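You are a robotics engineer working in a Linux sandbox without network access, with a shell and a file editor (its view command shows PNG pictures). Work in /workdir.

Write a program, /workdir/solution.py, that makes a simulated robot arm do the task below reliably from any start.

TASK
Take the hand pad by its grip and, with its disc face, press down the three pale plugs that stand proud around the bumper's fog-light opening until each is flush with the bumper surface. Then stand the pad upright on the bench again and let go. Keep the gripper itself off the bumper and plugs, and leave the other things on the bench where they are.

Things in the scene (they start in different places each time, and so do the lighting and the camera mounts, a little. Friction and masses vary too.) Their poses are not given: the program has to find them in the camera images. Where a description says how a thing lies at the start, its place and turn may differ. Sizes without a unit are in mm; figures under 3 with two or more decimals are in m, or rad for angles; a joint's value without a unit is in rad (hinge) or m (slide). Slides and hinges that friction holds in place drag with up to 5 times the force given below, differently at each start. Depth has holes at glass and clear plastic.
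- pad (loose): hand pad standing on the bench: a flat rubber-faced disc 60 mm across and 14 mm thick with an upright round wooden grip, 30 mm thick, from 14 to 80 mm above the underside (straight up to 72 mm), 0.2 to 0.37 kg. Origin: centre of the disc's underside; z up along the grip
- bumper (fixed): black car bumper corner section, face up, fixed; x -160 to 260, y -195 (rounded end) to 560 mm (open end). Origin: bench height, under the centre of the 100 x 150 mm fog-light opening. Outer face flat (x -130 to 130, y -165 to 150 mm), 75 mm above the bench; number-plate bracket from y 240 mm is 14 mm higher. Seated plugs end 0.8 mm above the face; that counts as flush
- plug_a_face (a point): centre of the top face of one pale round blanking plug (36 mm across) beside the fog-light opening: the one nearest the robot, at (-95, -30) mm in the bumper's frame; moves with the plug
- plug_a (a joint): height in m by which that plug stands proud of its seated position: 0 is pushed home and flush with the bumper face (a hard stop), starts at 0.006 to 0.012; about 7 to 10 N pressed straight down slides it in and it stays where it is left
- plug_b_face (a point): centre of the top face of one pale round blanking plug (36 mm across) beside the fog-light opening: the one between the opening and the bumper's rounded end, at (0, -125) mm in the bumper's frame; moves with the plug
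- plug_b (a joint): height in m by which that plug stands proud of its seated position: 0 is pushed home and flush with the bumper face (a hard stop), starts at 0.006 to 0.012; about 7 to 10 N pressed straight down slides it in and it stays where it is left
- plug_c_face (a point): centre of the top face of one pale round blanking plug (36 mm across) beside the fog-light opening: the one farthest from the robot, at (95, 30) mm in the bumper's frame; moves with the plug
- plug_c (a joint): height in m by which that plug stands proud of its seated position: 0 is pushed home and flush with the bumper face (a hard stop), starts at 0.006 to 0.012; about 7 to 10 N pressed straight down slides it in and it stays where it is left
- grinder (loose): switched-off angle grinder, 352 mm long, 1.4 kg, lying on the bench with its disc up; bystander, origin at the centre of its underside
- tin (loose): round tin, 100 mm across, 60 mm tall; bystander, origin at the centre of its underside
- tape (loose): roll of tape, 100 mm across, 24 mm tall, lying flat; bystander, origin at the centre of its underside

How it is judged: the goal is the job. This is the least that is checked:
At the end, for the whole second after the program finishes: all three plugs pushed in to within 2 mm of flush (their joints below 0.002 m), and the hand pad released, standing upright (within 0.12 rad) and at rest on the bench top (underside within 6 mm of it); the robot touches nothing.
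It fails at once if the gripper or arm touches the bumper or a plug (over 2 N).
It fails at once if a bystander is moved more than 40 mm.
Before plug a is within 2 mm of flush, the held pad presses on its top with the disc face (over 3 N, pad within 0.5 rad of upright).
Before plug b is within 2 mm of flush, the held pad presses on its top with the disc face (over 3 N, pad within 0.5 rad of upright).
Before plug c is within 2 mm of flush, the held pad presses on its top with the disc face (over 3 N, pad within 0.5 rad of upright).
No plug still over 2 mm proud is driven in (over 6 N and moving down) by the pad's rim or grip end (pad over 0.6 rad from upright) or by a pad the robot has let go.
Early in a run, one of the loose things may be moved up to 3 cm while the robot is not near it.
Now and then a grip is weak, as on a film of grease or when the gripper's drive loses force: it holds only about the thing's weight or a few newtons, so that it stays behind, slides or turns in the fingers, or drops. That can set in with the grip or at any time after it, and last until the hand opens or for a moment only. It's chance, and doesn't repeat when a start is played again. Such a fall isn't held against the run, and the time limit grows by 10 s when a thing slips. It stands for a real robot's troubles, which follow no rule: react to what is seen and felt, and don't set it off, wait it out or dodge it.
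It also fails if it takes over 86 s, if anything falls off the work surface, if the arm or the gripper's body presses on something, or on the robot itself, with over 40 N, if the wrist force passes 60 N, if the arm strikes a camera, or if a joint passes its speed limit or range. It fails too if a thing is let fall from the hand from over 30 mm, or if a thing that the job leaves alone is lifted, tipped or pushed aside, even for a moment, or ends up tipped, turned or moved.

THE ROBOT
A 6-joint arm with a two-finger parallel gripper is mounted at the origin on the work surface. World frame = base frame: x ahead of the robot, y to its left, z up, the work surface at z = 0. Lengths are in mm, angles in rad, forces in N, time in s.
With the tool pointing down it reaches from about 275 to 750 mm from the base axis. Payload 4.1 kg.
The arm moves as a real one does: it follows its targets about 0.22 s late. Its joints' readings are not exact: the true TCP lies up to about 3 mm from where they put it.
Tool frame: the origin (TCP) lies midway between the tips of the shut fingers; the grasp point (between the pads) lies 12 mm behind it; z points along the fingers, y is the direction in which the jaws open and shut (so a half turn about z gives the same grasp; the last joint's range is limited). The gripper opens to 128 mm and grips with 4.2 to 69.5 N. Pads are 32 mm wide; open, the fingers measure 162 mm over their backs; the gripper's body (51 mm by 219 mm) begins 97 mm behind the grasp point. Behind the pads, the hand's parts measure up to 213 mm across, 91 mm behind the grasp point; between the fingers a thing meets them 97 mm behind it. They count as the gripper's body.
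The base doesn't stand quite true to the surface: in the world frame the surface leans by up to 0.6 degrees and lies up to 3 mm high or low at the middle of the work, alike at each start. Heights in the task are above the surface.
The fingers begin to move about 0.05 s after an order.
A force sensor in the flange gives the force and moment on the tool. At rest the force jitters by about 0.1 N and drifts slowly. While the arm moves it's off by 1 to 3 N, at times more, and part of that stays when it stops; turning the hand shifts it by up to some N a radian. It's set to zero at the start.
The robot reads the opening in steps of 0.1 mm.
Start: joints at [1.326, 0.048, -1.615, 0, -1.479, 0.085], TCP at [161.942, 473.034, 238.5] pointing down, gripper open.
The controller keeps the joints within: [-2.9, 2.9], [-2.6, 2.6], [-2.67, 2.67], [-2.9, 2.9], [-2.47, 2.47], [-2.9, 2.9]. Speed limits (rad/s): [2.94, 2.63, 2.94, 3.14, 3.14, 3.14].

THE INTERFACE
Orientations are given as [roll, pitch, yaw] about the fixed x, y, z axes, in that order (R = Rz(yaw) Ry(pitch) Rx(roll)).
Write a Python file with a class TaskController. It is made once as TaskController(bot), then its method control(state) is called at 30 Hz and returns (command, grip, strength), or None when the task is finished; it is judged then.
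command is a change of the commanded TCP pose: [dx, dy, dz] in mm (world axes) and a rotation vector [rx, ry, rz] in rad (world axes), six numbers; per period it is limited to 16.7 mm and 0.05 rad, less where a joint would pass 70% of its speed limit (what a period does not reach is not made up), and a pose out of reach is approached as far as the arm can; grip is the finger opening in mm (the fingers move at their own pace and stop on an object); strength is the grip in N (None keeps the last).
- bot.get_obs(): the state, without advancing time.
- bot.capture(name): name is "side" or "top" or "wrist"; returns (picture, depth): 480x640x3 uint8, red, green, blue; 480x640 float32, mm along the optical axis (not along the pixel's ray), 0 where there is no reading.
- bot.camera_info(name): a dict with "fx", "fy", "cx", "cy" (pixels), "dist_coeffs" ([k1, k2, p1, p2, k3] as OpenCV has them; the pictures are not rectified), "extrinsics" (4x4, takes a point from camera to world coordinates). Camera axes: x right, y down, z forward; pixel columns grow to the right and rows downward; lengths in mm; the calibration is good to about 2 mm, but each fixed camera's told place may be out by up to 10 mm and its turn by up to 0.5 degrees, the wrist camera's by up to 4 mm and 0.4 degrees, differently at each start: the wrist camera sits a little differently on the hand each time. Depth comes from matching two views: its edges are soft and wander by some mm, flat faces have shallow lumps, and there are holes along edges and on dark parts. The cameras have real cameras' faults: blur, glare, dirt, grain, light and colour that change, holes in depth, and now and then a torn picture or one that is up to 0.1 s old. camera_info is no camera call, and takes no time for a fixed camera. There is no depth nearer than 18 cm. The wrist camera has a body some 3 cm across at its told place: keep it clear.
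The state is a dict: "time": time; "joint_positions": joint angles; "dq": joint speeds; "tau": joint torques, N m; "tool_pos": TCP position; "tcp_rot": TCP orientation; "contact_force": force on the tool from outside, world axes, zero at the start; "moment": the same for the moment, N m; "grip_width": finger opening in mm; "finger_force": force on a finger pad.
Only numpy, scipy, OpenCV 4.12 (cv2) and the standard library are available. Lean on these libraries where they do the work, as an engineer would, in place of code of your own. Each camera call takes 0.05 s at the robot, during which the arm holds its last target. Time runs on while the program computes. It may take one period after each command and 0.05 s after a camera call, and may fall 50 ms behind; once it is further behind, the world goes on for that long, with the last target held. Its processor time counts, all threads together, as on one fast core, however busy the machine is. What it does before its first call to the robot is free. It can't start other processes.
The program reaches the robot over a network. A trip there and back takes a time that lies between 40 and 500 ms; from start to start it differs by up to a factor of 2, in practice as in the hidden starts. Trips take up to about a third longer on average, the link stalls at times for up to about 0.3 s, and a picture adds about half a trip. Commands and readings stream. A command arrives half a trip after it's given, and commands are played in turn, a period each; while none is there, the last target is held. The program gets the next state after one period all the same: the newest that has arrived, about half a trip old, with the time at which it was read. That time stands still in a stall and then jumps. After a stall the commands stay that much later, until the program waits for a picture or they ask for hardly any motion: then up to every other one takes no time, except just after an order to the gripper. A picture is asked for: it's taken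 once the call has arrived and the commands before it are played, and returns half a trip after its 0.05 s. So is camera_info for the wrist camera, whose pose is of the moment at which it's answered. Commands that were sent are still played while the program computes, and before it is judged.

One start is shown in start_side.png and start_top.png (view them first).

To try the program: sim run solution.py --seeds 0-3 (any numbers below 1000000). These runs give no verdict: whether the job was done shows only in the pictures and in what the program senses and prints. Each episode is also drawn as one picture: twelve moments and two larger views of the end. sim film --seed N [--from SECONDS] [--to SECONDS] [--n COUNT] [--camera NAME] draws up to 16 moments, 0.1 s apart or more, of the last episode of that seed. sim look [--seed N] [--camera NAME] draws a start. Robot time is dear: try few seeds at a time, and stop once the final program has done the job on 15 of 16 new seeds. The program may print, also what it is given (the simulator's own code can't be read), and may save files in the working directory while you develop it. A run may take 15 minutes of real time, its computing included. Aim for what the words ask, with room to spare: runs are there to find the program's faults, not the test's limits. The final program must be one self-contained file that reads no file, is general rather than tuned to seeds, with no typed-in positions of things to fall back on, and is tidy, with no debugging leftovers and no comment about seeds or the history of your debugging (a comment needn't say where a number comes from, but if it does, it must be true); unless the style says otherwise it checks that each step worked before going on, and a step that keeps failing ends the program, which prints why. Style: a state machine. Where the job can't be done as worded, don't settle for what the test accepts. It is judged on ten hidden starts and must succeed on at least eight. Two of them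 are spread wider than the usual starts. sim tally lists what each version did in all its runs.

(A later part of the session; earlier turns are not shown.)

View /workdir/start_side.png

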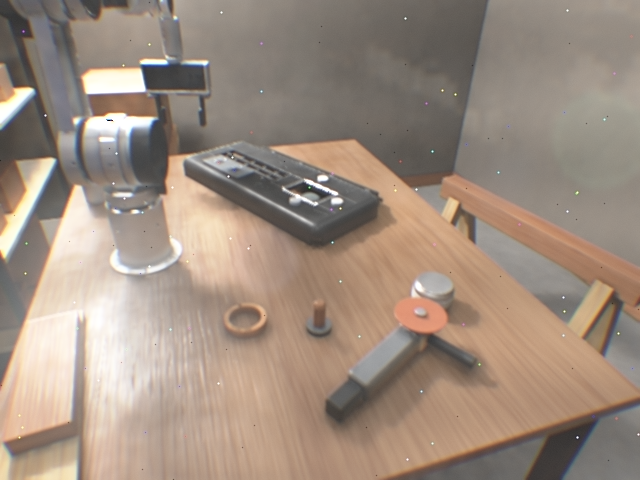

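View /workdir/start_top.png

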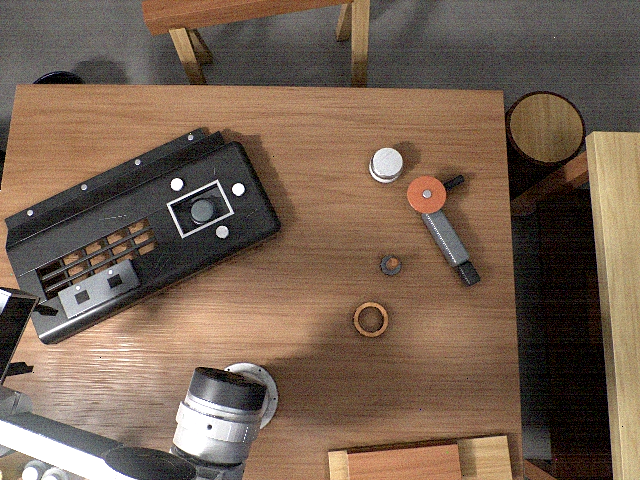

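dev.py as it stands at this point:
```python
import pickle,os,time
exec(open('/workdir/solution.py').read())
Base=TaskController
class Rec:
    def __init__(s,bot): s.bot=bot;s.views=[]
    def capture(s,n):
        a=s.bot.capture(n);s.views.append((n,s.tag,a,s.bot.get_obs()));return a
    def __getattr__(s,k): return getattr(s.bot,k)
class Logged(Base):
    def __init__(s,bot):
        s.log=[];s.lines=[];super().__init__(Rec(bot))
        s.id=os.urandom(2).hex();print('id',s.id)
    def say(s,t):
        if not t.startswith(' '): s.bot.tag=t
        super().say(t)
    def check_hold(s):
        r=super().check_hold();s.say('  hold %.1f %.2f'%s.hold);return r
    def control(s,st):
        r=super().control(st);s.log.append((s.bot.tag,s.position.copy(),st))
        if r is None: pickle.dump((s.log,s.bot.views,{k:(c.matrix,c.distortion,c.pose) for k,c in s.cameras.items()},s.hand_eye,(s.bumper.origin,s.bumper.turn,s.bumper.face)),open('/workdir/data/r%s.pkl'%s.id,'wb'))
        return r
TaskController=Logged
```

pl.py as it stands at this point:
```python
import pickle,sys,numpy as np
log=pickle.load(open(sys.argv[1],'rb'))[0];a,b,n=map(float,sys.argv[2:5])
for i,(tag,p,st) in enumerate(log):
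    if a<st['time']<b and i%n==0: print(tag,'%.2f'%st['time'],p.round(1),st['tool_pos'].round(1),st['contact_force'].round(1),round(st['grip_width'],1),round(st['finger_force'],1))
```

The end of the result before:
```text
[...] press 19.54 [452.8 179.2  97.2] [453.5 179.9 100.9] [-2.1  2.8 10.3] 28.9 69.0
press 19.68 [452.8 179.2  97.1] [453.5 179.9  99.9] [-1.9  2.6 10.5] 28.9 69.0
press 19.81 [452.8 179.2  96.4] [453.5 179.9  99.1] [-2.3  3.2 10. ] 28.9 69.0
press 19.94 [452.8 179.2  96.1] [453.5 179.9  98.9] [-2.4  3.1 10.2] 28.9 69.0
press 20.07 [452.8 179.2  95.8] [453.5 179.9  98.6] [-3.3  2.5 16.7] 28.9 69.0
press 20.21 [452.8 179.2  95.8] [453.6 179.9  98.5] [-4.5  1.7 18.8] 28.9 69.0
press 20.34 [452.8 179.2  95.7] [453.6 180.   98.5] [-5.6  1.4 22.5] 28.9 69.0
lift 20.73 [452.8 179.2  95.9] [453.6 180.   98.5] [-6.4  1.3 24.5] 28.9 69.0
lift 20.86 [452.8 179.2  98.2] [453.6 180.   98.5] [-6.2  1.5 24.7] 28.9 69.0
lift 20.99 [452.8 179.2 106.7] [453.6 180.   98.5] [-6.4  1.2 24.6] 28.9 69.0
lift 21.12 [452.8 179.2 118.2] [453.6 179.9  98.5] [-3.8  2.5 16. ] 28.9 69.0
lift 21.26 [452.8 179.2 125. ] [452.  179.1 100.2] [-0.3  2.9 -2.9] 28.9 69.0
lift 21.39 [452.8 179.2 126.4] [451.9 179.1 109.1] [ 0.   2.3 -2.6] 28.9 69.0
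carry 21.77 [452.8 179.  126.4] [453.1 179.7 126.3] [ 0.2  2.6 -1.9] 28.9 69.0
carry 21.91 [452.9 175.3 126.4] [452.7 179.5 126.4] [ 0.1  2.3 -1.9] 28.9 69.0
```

```bash
cd /workdir; cat > dev_lie.py <<'E'
exec(open('/workdir/dev.py').read())
class Lie(Logged):
    did=False
    def lift(s):
        if s.did: return (yield from super().lift())
        s.did=True
        h=np.random.default_rng(int(abs(s.position[0])*100)).uniform(-1,1)
        yield from s.move_z(s.position[2]+30)
        R=s.rotation*Rotation.from_euler('y',-1.0)
        yield from s.move([s.position-12*UP],100,R)
        yield from s.settle()
        s.hold=None
        yield from s.set_fingers(OPENING)
        yield from s.move_z(170)
        s.pad_guess=flat(s.position)
        return 'search'
TaskController=Lie
E
cat > dev_drop.py <<'E'
exec(open('/workdir/dev.py').read())
class Drop(Logged):
    n=0
    def control(s,st):
        r=super().control(st)
        if r is None: return r
        if s.n==0 and s.bot.tag=='carry' and s.bumper.covers(flat(s.position),s.margin): s.n=1
        if 0<s.n<14:
            s.n+=1
            return r[0],40,r[2]
        return r
    margin=-20
TaskController=Drop
E
sim run dev.py --seeds 3-3 | grep -E "id|peak"; sim run dev_lie.py --seeds 4-4; sim run dev_drop.py --seeds 5-5
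```

```text
  peaks (forces smoothed over 0.04 s; joint_speed as a share of its limit): {'wrist_N': 41.54, 'joint_speed': 0.3}
    id 4002
seed 4: ran (79.74 s, 0.16 s of it while the program computed)
  peaks (forces smoothed over 0.04 s; joint_speed as a share of its limit): {'wrist_N': 36.2, 'joint_speed': 0.69}
  printed:
    id d404
      0.1 s  survey
      0.4 s  look_at_plugs
      3.9 s    proud by a: 10.2 mm, b: 11.8 mm, c: 10.1 mm
      3.9 s  look_at_pad
      6.9 s    pad at [ 480. -419.   -1.], tilted 0.00 rad
      6.9 s  grasp
     10.0 s  lift
     14.8 s    the arm stopped short of its target
     17.0 s  search
     22.0 s    the arm stopped short of its target
     22.3 s  look_at_pad
     24.1 s    pad at [ 394. -352.   -1.], tilted 0.01 rad
     24.1 s  grasp
     28.1 s  lift
     29.1 s    hold 32.6 0.04
     29.1 s    the pad slipped in the fingers
     29.1 s  set_down
     31.3 s    down 2.9 mm from the expected height
     31.8 s  release
     33.2 s  look_at_pad
     35.7 s    pad at [ 393. -350.   -1.], tilted 0.00 rad
     35.7 s  grasp
     38.7 s  lift
     39.8 s    hold 7.7 0.07
     39.8 s  carry
     44.9 s    hold 7.7 0.07
     44.9 s  press
     48.8 s    hold 7.6 0.06
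     48.8 s    plug a: -0.1 mm proud under 24 N
     48.8 s  lift
     49.9 s    hold 7.7 0.05
     49.9 s  carry
     51.7 s    hold 7.7 0.06
     51.7 s  press
     55.4 s    hold 7.7 0.06
     55.4 s    plug b: -0.3 mm proud under 26 N
     55.4 s  lift
     56.4 s    hold 7.7 0.06
     56.4 s  carry
     58.6 s    hold 7.8 0.06
     58.6 s  press
     62.1 s    hold 7.7 0.05
     62.1 s    plug c: -0.3 mm proud under 25 N
     62.1 s  lift
     63.1 s    hold 7.7 0.06
     63.1 s  put_back
     67.7 s    hold 7.8 0.08
     67.7 s  set_down
     70.7 s    down -2.0 mm from the expected height
     71.2 s  release
     72.8 s  look_at_pad
     74.1 s    pad at [ 393. -350.   -1.], tilted 0.01 rad
     74.1 s  inspect
     78.3 s    proud by a: -0.2 mm, b: -0.1 mm, c: -0.1 mm
     78.3 s  DONE: the plugs are flush and the pad stands on the bench
seed 4 drawn, picture: /workdir/pics/film_9_4.png
1 run
seed 5: stopped at 14.88 s: the force at the wrist passed 60 N (14.88 s, 0.1 s of it while the program computed)
  peaks (forces smoothed over 0.04 s; joint_speed as a share of its limit): {'wrist_N': 60.78, 'joint_speed': 0.31}
  printed:
    id 7a21
      0.1 s  survey
      0.5 s  look_at_plugs
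      4.1 s    proud by a: 9.4 mm, b: 7.6 mm, c: 11.2 mm
      4.1 s  look_at_pad
      6.7 s    pad at [ 498. -245.    1.], tilted 0.01 rad
      6.7 s  grasp
      9.9 s  lift
     11.0 s    hold 8.3 0.11
     11.0 s  carry
     14.8 s  back_off
     14.8 s    the carried pad ran into something
seed 5 drawn, picture: /workdir/pics/film_10_5.png
1 run
```

```bash
cd /workdir; python3 pl.py data/r4002.pkl 0 60 1 | python3 -c "
import sys,re,numpy as np
L=sys.stdin.readlines();F=[np.linalg.norm([float(x) for x in re.findall(r'\[(.*?)\]',l)[2].split()]) for l in L];k=int(np.argmax(F));print(''.join(L[k-30:k+20:2]),L[k])"; python3 pl.py data/rd404.pkl 10 30 8; sim film --seed 5 --from 13 --to 14.9 --camera wrist
```

View /workdir/pics/film_9_4.png

```text
set_down 43.00 [ 339.1 -298.3   28.3] [ 339.3 -297.8   31.3] [-0.4 -1.9 -3.5] 28.9 69.0
set_down 43.07 [ 339.1 -298.3   28. ] [ 339.4 -297.9   31. ] [-0.5 -2.  -3.5] 28.9 69.0
set_down 43.13 [ 339.1 -298.3   27.6] [ 339.4 -297.9   30.5] [ 0. -2. -3.] 28.9 69.0
set_down 43.20 [ 339.1 -298.3   27.1] [ 339.3 -297.8   30. ] [ 0.1 -1.5 -2.3] 28.9 69.0
set_down 43.27 [ 339.1 -298.3   26.6] [ 339.2 -297.8   29.5] [ 0.  -1.8 -2. ] 28.9 69.0
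set_down 43.33 [ 339.1 -298.3   26.2] [ 339.2 -297.8   29.1] [-0.5 -1.8 -2.3] 28.9 69.0
set_down 43.40 [ 339.1 -298.3   25.9] [ 339.2 -297.8   28.8] [-0.6 -2.2 -2.4] 28.9 69.0
set_down 43.47 [ 339.1 -298.3   25.6] [ 339.3 -297.8   28.5] [-0.4 -1.9 -2.2] 28.9 69.0
set_down 43.53 [ 339.1 -298.3   25.2] [ 339.4 -297.9   28.2] [-0.3 -1.3 -2.8] 28.9 69.0
set_down 43.60 [ 339.1 -298.3   25. ] [ 339.4 -297.9   27.9] [-1.4  0.8 15. ] 28.9 69.0
set_down 43.67 [ 339.1 -298.3   25. ] [ 339.4 -297.9   27.9] [-3.   1.8 18.4] 28.9 69.0
set_down 43.73 [ 339.1 -298.3   25.1] [ 339.4 -297.9   27.9] [-3.5  2.6 22.1] 28.9 69.0
set_down 43.80 [ 339.1 -298.3   25.3] [ 339.4 -297.9   27.8] [-4.7  4.1 28.4] 28.9 69.0
set_down 43.87 [ 339.1 -298.3   25.6] [ 339.4 -297.9   27.8] [-6.2  5.7 33.9] 28.9 69.0
set_down 43.93 [ 339.1 -298.3   25.8] [ 339.4 -297.9   27.8] [-7.7  7.2 38.2] 28.9 69.0
set_down 44.00 [ 339.1 -298.3   26. ] [ 339.4 -297.9   27.8] [-8.2  7.8 39.9] 28.9 69.0
set_down 44.07 [ 339.1 -298.3   26. ] [ 339.4 -297.9   27.8] [-8.3  7.7 39.6] 28.9 69.0
release 44.13 [ 339.1 -298.3   26. ] [ 339.4 -297.9   27.8] [-8.5  7.7 39.6] 28.9 69.0
release 44.20 [ 339.1 -298.3   26. ] [ 339.4 -297.9   27.8] [-8.4  7.7 38.1] 28.9 69.0
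release 44.27 [ 339.1 -298.3   26. ] [ 339.4 -297.9   27.8] [-7.6  7.1 36.6] 28.9 69.0
release 44.33 [ 339.1 -298.3   26. ] [ 339.4 -297.9   27.8] [-7.3  6.7 35.3] 28.9 69.0
release 44.40 [ 339.1 -298.3   26. ] [ 339.8 -298.2   27.5] [-1.3 -0.2 -0.6] 32.5 0.0
release 44.47 [ 339.1 -298.3   26. ] [ 340.  -298.3   27.1] [-0.4 -2.  -0.1] 43.7 0.0
release 44.53 [ 339.1 -298.3   26. ] [ 339.6 -298.    26.6] [-0.7 -1.5 -0.8] 57.1 0.0
release 44.60 [ 339.1 -298.3   26. ] [ 339.4 -297.9   26.5] [-0.6 -1.6 -0.6] 69.1 0.0
 set_down 44.00 [ 339.1 -298.3   26. ] [ 339.4 -297.9   27.8] [-8.2  7.8 39.9] 28.9 69.0

lift 10.21 [ 480.  -419.    22.7] [ 480.3 -418.6   22. ] [1.9 3.2 3.2] 28.9 69.0
lift 10.47 [ 480.  -419.    40.6] [ 480.3 -418.6   22. ] [2.1 2.8 2.5] 28.9 69.0
lift 10.74 [ 480.  -419.    51.2] [ 479.1 -417.6   31.8] [ 1.2  2.9 -3.7] 28.9 69.0
lift 11.01 [ 480.  -419.    51.1] [ 481.4 -419.4   50.6] [ 1.9  4.2 -1.8] 28.9 69.0
lift 11.28 [ 480.  -419.    48.7] [ 479.2 -417.7   51.8] [ 1.5  4.3 -2.1] 28.9 69.0
lift 11.54 [ 480.  -419.    45.3] [ 479.  -416.5   55.3] [ 1.4  5.6 -2.9] 28.9 69.0
lift 11.81 [ 480.  -419.    41.9] [ 484.2 -420.8   48.8] [ 3.1  3.3 -0.8] 28.9 69.0
lift 12.07 [ 480.  -419.    39.5] [ 483.  -419.4   41.8] [ 5.2  2.  -0.3] 28.9 69.0
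lift 12.34 [ 480.  -419.    39.3] [ 442.6 -385.9   37.2] [ 7.2  0.1 20.1] 28.9 69.0
lift 12.61 [ 480.  -419.    39.3] [ 429.8 -374.9   38. ] [4.9 1.9 7.6] 28.9 69.0
lift 12.88 [ 480.  -419.    39.3] [ 428.8 -374.    38.6] [4.  2.6 1.1] 28.9 69.0
lift 13.14 [ 480.  -419.    39.3] [ 428.3 -374.1   38.7] [3.6 3.  0.5] 28.9 69.0
lift 13.41 [ 480.  -419.    39.3] [ 428.1 -374.    38.7] [4.  2.9 1.1] 28.9 69.0
lift 13.68 [ 480.  -419.    39.3] [ 428.1 -374.    38.7] [3.7 3.  1. ] 28.9 69.0
lift 13.94 [ 480.  -419.    39.3] [ 428.1 -374.    38.7] [3.7 2.7 1. ] 28.9 69.0
lift 14.21 [ 480.  -419.    39.3] [ 428.1 -374.    38.7] [3.6 2.9 0.7] 28.9 69.0
lift 14.47 [ 480.  -419.    39.3] [ 428.1 -374.    38.8] [3.6 3.  0.2] 28.9 69.0
lift 14.74 [ 480.  -419.    39.3] [ 428.1 -374.    38.8] [ 3.4  3.1 -0. ] 28.9 69.0
lift 15.01 [ 428.1 -374.    38.8] [ 428.1 -373.9   38.9] [3.3 3.2 1.2] 33.5 0.0
lift 15.28 [ 428.1 -374.    38.8] [ 428.1 -373.9   39. ] [3.4 2.8 1.4] 73.0 0.0
lift 15.54 [ 428.1 -374.    45.1] [ 428.1 -373.9   39. ] [3.5 2.9 1.3] 74.1 0.0
lift 15.81 [ 428.1 -374.    71.6] [ 427.8 -373.7   41.4] [2.6 2.9 0.8] 74.1 0.0
lift 16.07 [ 428.1 -374.   100.8] [ 427.6 -373.6   61.4] [1.9 1.9 0.6] 74.1 0.0
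lift 16.34 [ 428.1 -374.   129.9] [ 427.2 -373.2   90.2] [ 3.   3.2 -0.1] 74.1 0.0
lift 16.61 [ 428.1 -374.   158.3] [ 425.4 -371.8  118.4] [4.4 1.1 0.3] 74.1 0.0
lift 16.88 [ 428.1 -374.   169.9] [ 423.2 -370.   146.2] [2.5 3.4 0.5] 74.1 0.0
search 17.14 [ 428.1 -374.   172.6] [ 421.2 -368.3  167.3] [2.7 3.  1.3] 74.1 0.0
search 17.41 [ 428.1 -374.   207.6] [ 420.5 -367.4  167.9] [3.5 2.6 0.5] 117.9 0.0
search 17.68 [ 428.1 -374.   257.5] [ 417.  -364.4  187.8] [5.1 3.2 0.6] 128.0 0.0
search 17.94 [ 428.1 -374.   304.9] [ 408.7 -357.3  232.8] [3.4 3.3 0.4] 128.0 0.0
search 18.21 [ 428.1 -374.   319.9] [ 397.1 -347.3  274.2] [ 2.7  2.3 -0.1] 128.0 0.0
search 18.48 [ 427.4 -373.3  320. ] [ 389.6 -340.8  297.7] [2.5 4.  1.5] 128.0 0.0
search 18.74 [ 420.9 -367.7  320. ] [ 389.3 -340.7  294. ] [3.1 3.1 0.9] 128.0 0.0
search 19.01 [ 412.7 -360.5  320. ] [ 386.5 -337.9  291.3] [4.4 2.7 0.2] 128.0 0.0
search 19.27 [ 406.3 -354.9  320. ] [ 376.7 -329.4  299.2] [2.6 3.8 0.4] 128.0 0.0
search 19.54 [ 405.5 -354.2  320. ] [ 366.6 -320.9  300.1] [ 1.3  5.  -0.2] 128.0 0.0
search 19.81 [ 405.5 -354.2  320. ] [ 364.5 -319.   300.7] [1.1 5.  0.3] 128.0 0.0
search 20.07 [ 405.5 -354.2  320. ] [ 366.2 -320.8  296.6] [ 2.1  3.7 -0.2] 128.0 0.0
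search 20.34 [ 405.5 -354.2  320. ] [ 365.8 -320.4  298.6] [2.  3.8 0.2] 128.0 0.0
search 20.61 [ 405.5 -354.2  320. ] [ 365.7 -320.3  298.7] [ 2.2  4.2 -0. ] 128.0 0.0
search 20.88 [ 405.5 -354.2  320. ] [ 365.7 -320.3  298.7] [ 2.3  4.2 -0.1] 128.0 0.0
search 21.14 [ 405.5 -354.2  320. ] [ 365.7 -320.3  298.8] [1.8 4.2 0. ] 128.0 0.0
search 21.41 [ 405.5 -354.2  320. ] [ 365.6 -320.3  298.7] [1.6 4.3 0.1] 128.0 0.0
search 21.68 [ 405.5 -354.2  320. ] [ 365.6 -320.3  298.7] [1.7 4.2 0.1] 128.0 0.0
search 21.94 [ 405.5 -354.2  320. ] [ 365.6 -320.3  298.7] [1.8 4.2 0.3] 128.0 0.0
look_at_pad 22.46 [ 366.2 -321.   290.4] [ 365.6 -320.3  298.7] [1.7 4.5 0.2] 127.2 0.0
look_at_pad 22.73 [ 370.9 -327.4  216.9] [ 366.6 -321.   296.5] [1.6 4.3 1.4] 79.0 0.0
look_at_pad 22.99 [ 375.6 -333.9  143.4] [ 370.5 -326.   249. ] [1.6 4.3 1.4] 74.1 0.0
look_at_pad 23.26 [ 376.1 -334.6  135. ] [ 372.7 -330.8  166.6] [ 2.2  4.5 -0.6] 74.1 0.0
look_at_pad 23.52 [ 376.1 -334.6  135. ] [ 375.1 -333.7  137.4] [ 2.1  4.  -0.3] 74.1 0.0
look_at_pad 23.79 [ 376.1 -334.6  135. ] [ 377.1 -335.3  137.5] [1.5 3.6 0.2] 74.1 0.0
grasp 24.31 [ 376.3 -334.8  134.6] [ 376.2 -334.7  135.1] [1.6 3.9 0.5] 74.1 0.0
grasp 24.57 [ 379.2 -337.4  129.8] [ 376.2 -334.7  134.9] [1.4 4.3 0.3] 74.1 0.0
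grasp 24.84 [ 383.2 -341.1  122.9] [ 377.5 -336.   131.6] [2.  3.5 0.8] 74.1 0.0
grasp 25.11 [ 387.3 -344.9  116. ] [ 381.2 -339.3  125.1] [3.2 3.  0.6] 74.1 0.0
grasp 25.38 [ 391.4 -348.6  109. ] [ 385.2 -343.   118.1] [3.6 4.1 0.3] 74.1 0.0
grasp 25.64 [ 394.2 -351.2  104.2] [ 389.3 -346.7  111.2] [ 4.1  3.8 -0.7] 74.1 0.0
grasp 25.91 [ 394.5 -351.4  103.7] [ 392.7 -349.9  105. ] [4.9 3.2 0.4] 74.1 0.0
grasp 26.18 [ 394.5 -351.4   92.2] [ 393.9 -351.   103.4] [4.9 3.  0.6] 74.1 0.0
grasp 26.44 [ 394.5 -351.4   64.1] [ 395.7 -352.4   99.4] [4.1 2.7 1.3] 74.1 0.0
grasp 26.71 [ 394.5 -351.4   35.6] [ 394.1 -351.1   74. ] [5.8 2.8 1.1] 74.1 0.0
grasp 26.98 [ 394.5 -351.4   21.2] [ 394.4 -351.3   46.2] [4.6 3.2 1.1] 74.1 0.0
grasp 27.24 [ 394.5 -351.4   20.8] [ 393.7 -350.8   24.8] [4.1 2.8 0.1] 74.1 0.0
grasp 27.51 [ 394.5 -351.4   20.8] [ 394.9 -351.7   22. ] [4.7 2.8 0.2] 74.1 0.0
grasp 27.77 [ 394.5 -351.4   20.8] [ 394.7 -351.6   21.4] [4.5 2.5 0.2] 63.9 0.0
grasp 28.04 [ 394.5 -351.4   20.8] [ 394.6 -351.5   21. ] [3.7 3.7 4.4] 28.9 69.0
lift 28.31 [ 394.5 -351.4   23.3] [ 394.6 -351.5   20.9] [5.2 2.2 1. ] 29.8 8.6
lift 28.57 [ 394.5 -351.4   42.8] [ 394.2 -351.2   21. ] [ 4.5  2.2 -0.6] 29.8 8.6
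lift 28.84 [ 394.5 -351.4   48.8] [ 393.9 -351.    34.7] [ 4.1  3.2 -1.4] 29.8 8.6
set_down 29.36 [ 394.5 -351.4   49.6] [ 394.3 -351.3   48.5] [ 5.1  2.6 -1.6] 29.8 8.6
set_down 29.62 [ 394.5 -351.4   50.5] [ 394.3 -351.3   48.8] [ 4.8  2.6 -1.6] 29.8 8.6
set_down 29.89 [ 394.5 -351.4   49.4] [ 394.2 -351.2   49.9] [ 4.3  2.2 -1.3] 29.8 8.6
picture: /workdir/pics/part_0_5.png
```

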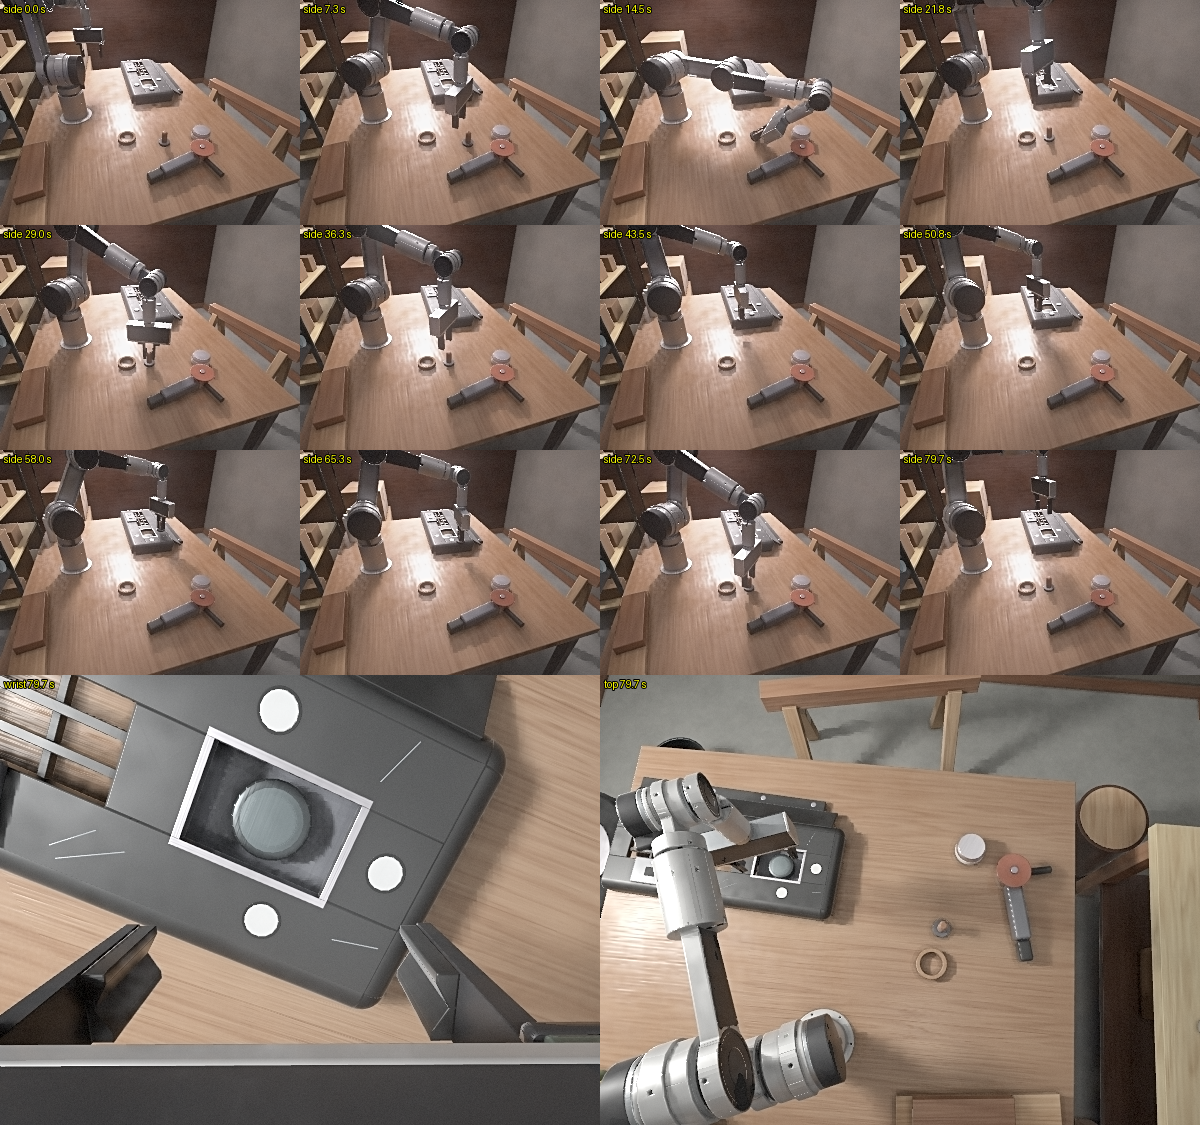

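View /workdir/pics/part_0_5.png

```bash
cd /workdir; python3 pl.py data/r4002.pkl 0 1.3 1; python3 - <<'E'
import pickle,numpy as np
for f in ('r4002','r141804','r141805'):
    log=pickle.load(open('data/%s.pkl'%f,'rb'))[0]
    print(f,[ (t,round(st['tool_pos'][2]-p[2],2)) for (t,p,st),(t2,_,_) in zip(log,log[1:]) if t!=t2])
    print(np.array([st['tool_pos']-log[0][1] for t,p,st in log[:14]]).round(2).T,[st['time'] for t,p,st in log[:14]])
E
```

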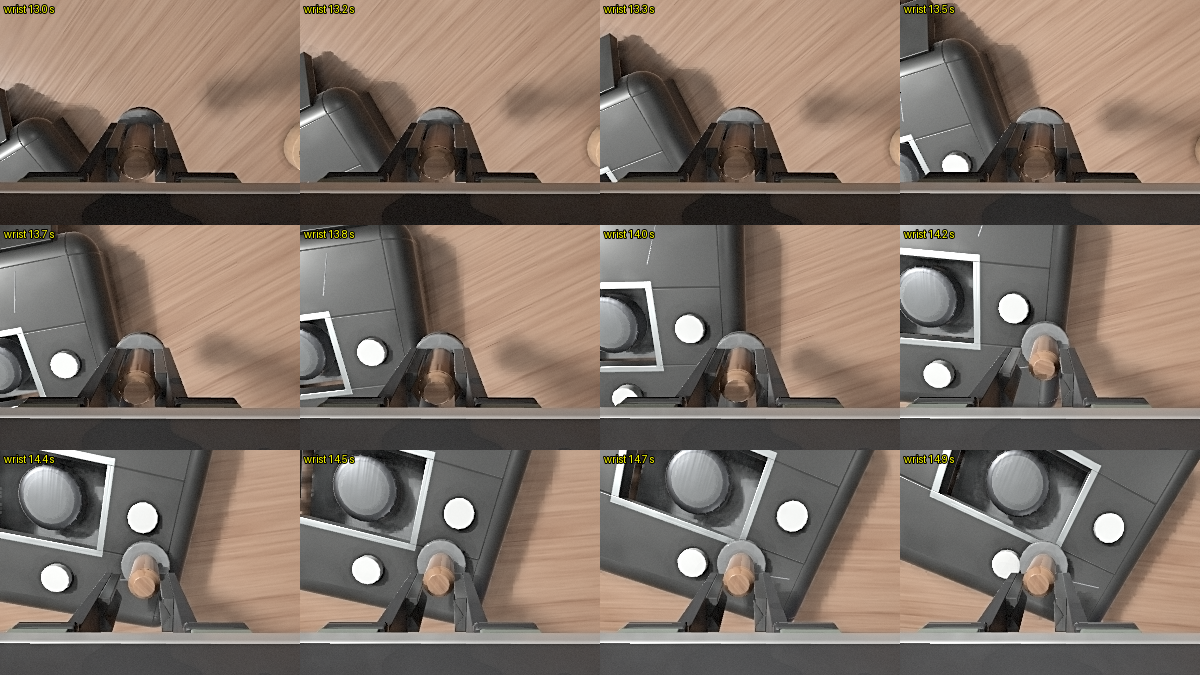

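```text
survey 0.14 [161.8 472.6 238. ] [161.8 472.6 238. ] [-0.2 -0.1 -0. ] 128.4 0.0
look_at_plugs 0.17 [161.8 472.6 238. ] [161.8 472.6 238. ] [-0.2  0.1 -0. ] 128.4 0.0
look_at_plugs 0.52 [161.8 472.6 238. ] [161.8 472.5 238. ] [-0.1 -0.  -0.2] 128.4 0.0
look_at_plugs 0.55 [161.8 472.6 238.2] [161.8 472.6 238. ] [0.3 0.  0.1] 128.4 0.0
look_at_plugs 0.58 [161.8 472.6 238.5] [161.8 472.6 238. ] [-0.2 -0.1  0. ] 128.4 0.0
look_at_plugs 0.62 [161.8 472.6 239.1] [161.8 472.6 238. ] [-0.  -0.1  0.1] 128.4 0.0
look_at_plugs 0.65 [161.8 472.6 240.2] [161.8 472.6 238. ] [-0.2  0.  -0.1] 128.4 0.0
look_at_plugs 0.68 [161.8 472.6 241.8] [161.8 472.6 238. ] [ 0.  -0.   0.1] 128.4 0.0
look_at_plugs 0.72 [161.8 472.6 244.1] [161.8 472.6 238. ] [-0.1  0.  -0.2] 128.3 0.0
look_at_plugs 0.75 [161.8 472.6 246.9] [161.8 472.6 238. ] [-0.  0. -0.] 128.1 0.0
look_at_plugs 0.78 [161.8 472.6 250.3] [161.8 472.6 238. ] [-0.1  0.2 -0. ] 128.1 0.0
look_at_plugs 0.82 [161.8 472.6 254. ] [161.8 472.6 238. ] [-0.  -0.2  0.1] 128.0 0.0
look_at_plugs 0.85 [161.8 472.6 257.6] [161.8 472.6 238. ] [-0.1 -0.1 -0. ] 128.0 0.0
look_at_plugs 0.88 [161.8 472.6 261. ] [161.8 472.6 238. ] [-0.1 -0.  -0.2] 128.0 0.0
look_at_plugs 0.92 [161.8 472.6 263.9] [161.8 472.5 238.1] [-0.2  0.4 -0.6] 128.0 0.0
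look_at_plugs 0.95 [161.8 472.6 266.2] [161.7 472.4 238.3] [ 0.1  0.  -0.7] 128.0 0.0
look_at_plugs 0.98 [161.8 472.6 267.8] [161.7 472.2 238.9] [ 0.2  0.  -1.2] 128.0 0.0
look_at_plugs 1.02 [161.8 472.6 268.9] [161.7 472.1 239.8] [ 0.1  0.1 -1.7] 128.0 0.0
look_at_plugs 1.05 [161.8 472.6 269.5] [161.6 472.  241.1] [ 0.  -0.1 -2.5] 128.0 0.0
look_at_plugs 1.08 [161.8 472.6 269.8] [161.6 471.9 243. ] [-0.3 -0.8 -2.6] 128.0 0.0
look_at_plugs 1.12 [161.8 472.6 270. ] [161.7 472.  245.3] [ 1.2  0.  -2.4] 128.0 0.0
look_at_plugs 1.15 [161.8 472.6 270. ] [161.7 472.2 248. ] [-0.3 -0.2 -1.8] 128.0 0.0
look_at_plugs 1.18 [161.8 472.6 270. ] [161.8 472.5 251.2] [-0.3 -1.2 -1.8] 128.0 0.0
look_at_plugs 1.22 [161.9 472.5 270. ] [161.9 472.9 254.4] [-0.5 -0.8 -1.5] 128.0 0.0
look_at_plugs 1.25 [162.1 472.2 270. ] [162.  473.4 257.7] [-0.7 -0.5 -0.3] 128.0 0.0
look_at_plugs 1.28 [162.5 471.6 270. ] [162.1 473.8 260.8] [ 0.2 -0.3 -1. ] 128.0 0.0
r4002 [('survey', np.float64(0.0)), ('look_at_plugs', np.float64(0.79)), ('look_at_pad', np.float64(1.17)), ('grasp', np.float64(0.6)), ('lift', np.float64(-17.28)), ('carry', np.float64(0.97)), ('press', np.float64(2.57)), ('lift', np.float64(-18.12)), ('carry', np.float64(0.13)), ('press', np.float64(3.18)), ('lift', np.float64(-18.9)), ('carry', np.float64(0.39)), ('press', np.float64(3.18)), ('lift', np.float64(-19.29)), ('put_back', np.float64(0.72)), ('set_down', np.float64(1.75)), ('release', np.float64(-31.47)), ('look_at_pad', np.float64(0.16)), ('inspect', np.float64(0.89))]
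[[ 0.  0.  0.  0.  0.  0.  0. -0. -0.  0.  0.  0.  0.  0.]
 [ 0.  0. -0.  0.  0.  0.  0.  0.  0.  0.  0.  0.  0.  0.]
 [ 0.  0. -0.  0.  0.  0.  0.  0.  0.  0.  0. -0.  0.  0.]] [0.1417, 0.175, 0.5167, 0.55, 0.5833, 0.6167, 0.65, 0.6833, 0.7167, 0.75, 0.7833, 0.8167, 0.85, 0.8833]
r141804 [('survey', np.float64(0.0)), ('look_at_plugs', np.float64(0.71)), ('look_at_pad', np.float64(0.98)), ('grasp', np.float64(0.61)), ('lift', np.float64(-20.41)), ('carry', np.float64(0.94)), ('press', np.float64(2.67)), ('lift', np.float64(-21.34)), ('carry', np.float64(0.34)), ('press', np.float64(2.97)), ('lift', np.float64(-22.1)), ('carry', np.float64(0.53)), ('press', np.float64(3.46)), ('lift', np.float64(-23.13)), ('put_back', np.float64(1.02)), ('set_down', np.float64(1.8)), ('release', np.float64(-37.35)), ('look_at_pad', np.float64(0.32)), ('inspect', np.float64(0.82))]
[[ 0. -0. -0. -0. -0.  0. -0. -0.  0. -0.  0. -0.  0. -0.]
 [ 0.  0.  0. -0. -0. -0. -0. -0. -0. -0. -0. -0.  0. -0.]
 [ 0. -0. -0. -0. -0. -0. -0. -0. -0. -0. -0.  0.  0. -0.]] [0.1667, 0.2, 0.6, 0.625, 0.6583, 0.7, 0.7333, 0.7667, 0.8, 0.8333, 0.8583, 0.8917, 0.925, 0.9667]
r141805 [('survey', np.float64(0.0)), ('look_at_plugs', np.float64(0.87)), ('look_at_pad', np.float64(0.88)), ('grasp', np.float64(0.72)), ('lift', np.float64(-14.3)), ('carry', np.float64(0.72)), ('press', np.float64(2.77)), ('lift', np.float64(-14.17)), ('carry', np.float64(-0.31)), ('press', np.float64(3.05)), ('lift', np.float64(-14.55)), ('carry', np.float64(0.21)), ('press', np.float64(3.59)), ('lift', np.float64(-15.22)), ('put_back', np.float64(0.45)), ('set_down', np.float64(1.87)), ('release', np.float64(-23.66)), ('look_at_pad', np.float64(0.71)), ('inspect', np.float64(1.21))]
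[[ 0.   -0.   -0.   -0.   -0.   -0.   -0.   -0.   -0.   -0.   -0.   -0.
   0.   -0.01]
 [ 0.    0.    0.    0.   -0.    0.   -0.    0.    0.   -0.    0.   -0.
   0.01 -0.04]
 [ 0.   -0.   -0.   -0.   -0.   -0.   -0.   -0.   -0.   -0.   -0.   -0.
   0.01  0.14]] [0.125, 0.1583, 0.4917, 0.525, 0.5583, 0.5917, 0.625, 0.6583, 0.6917, 0.725, 0.7583, 0.7917, 0.825, 0.8583]
```

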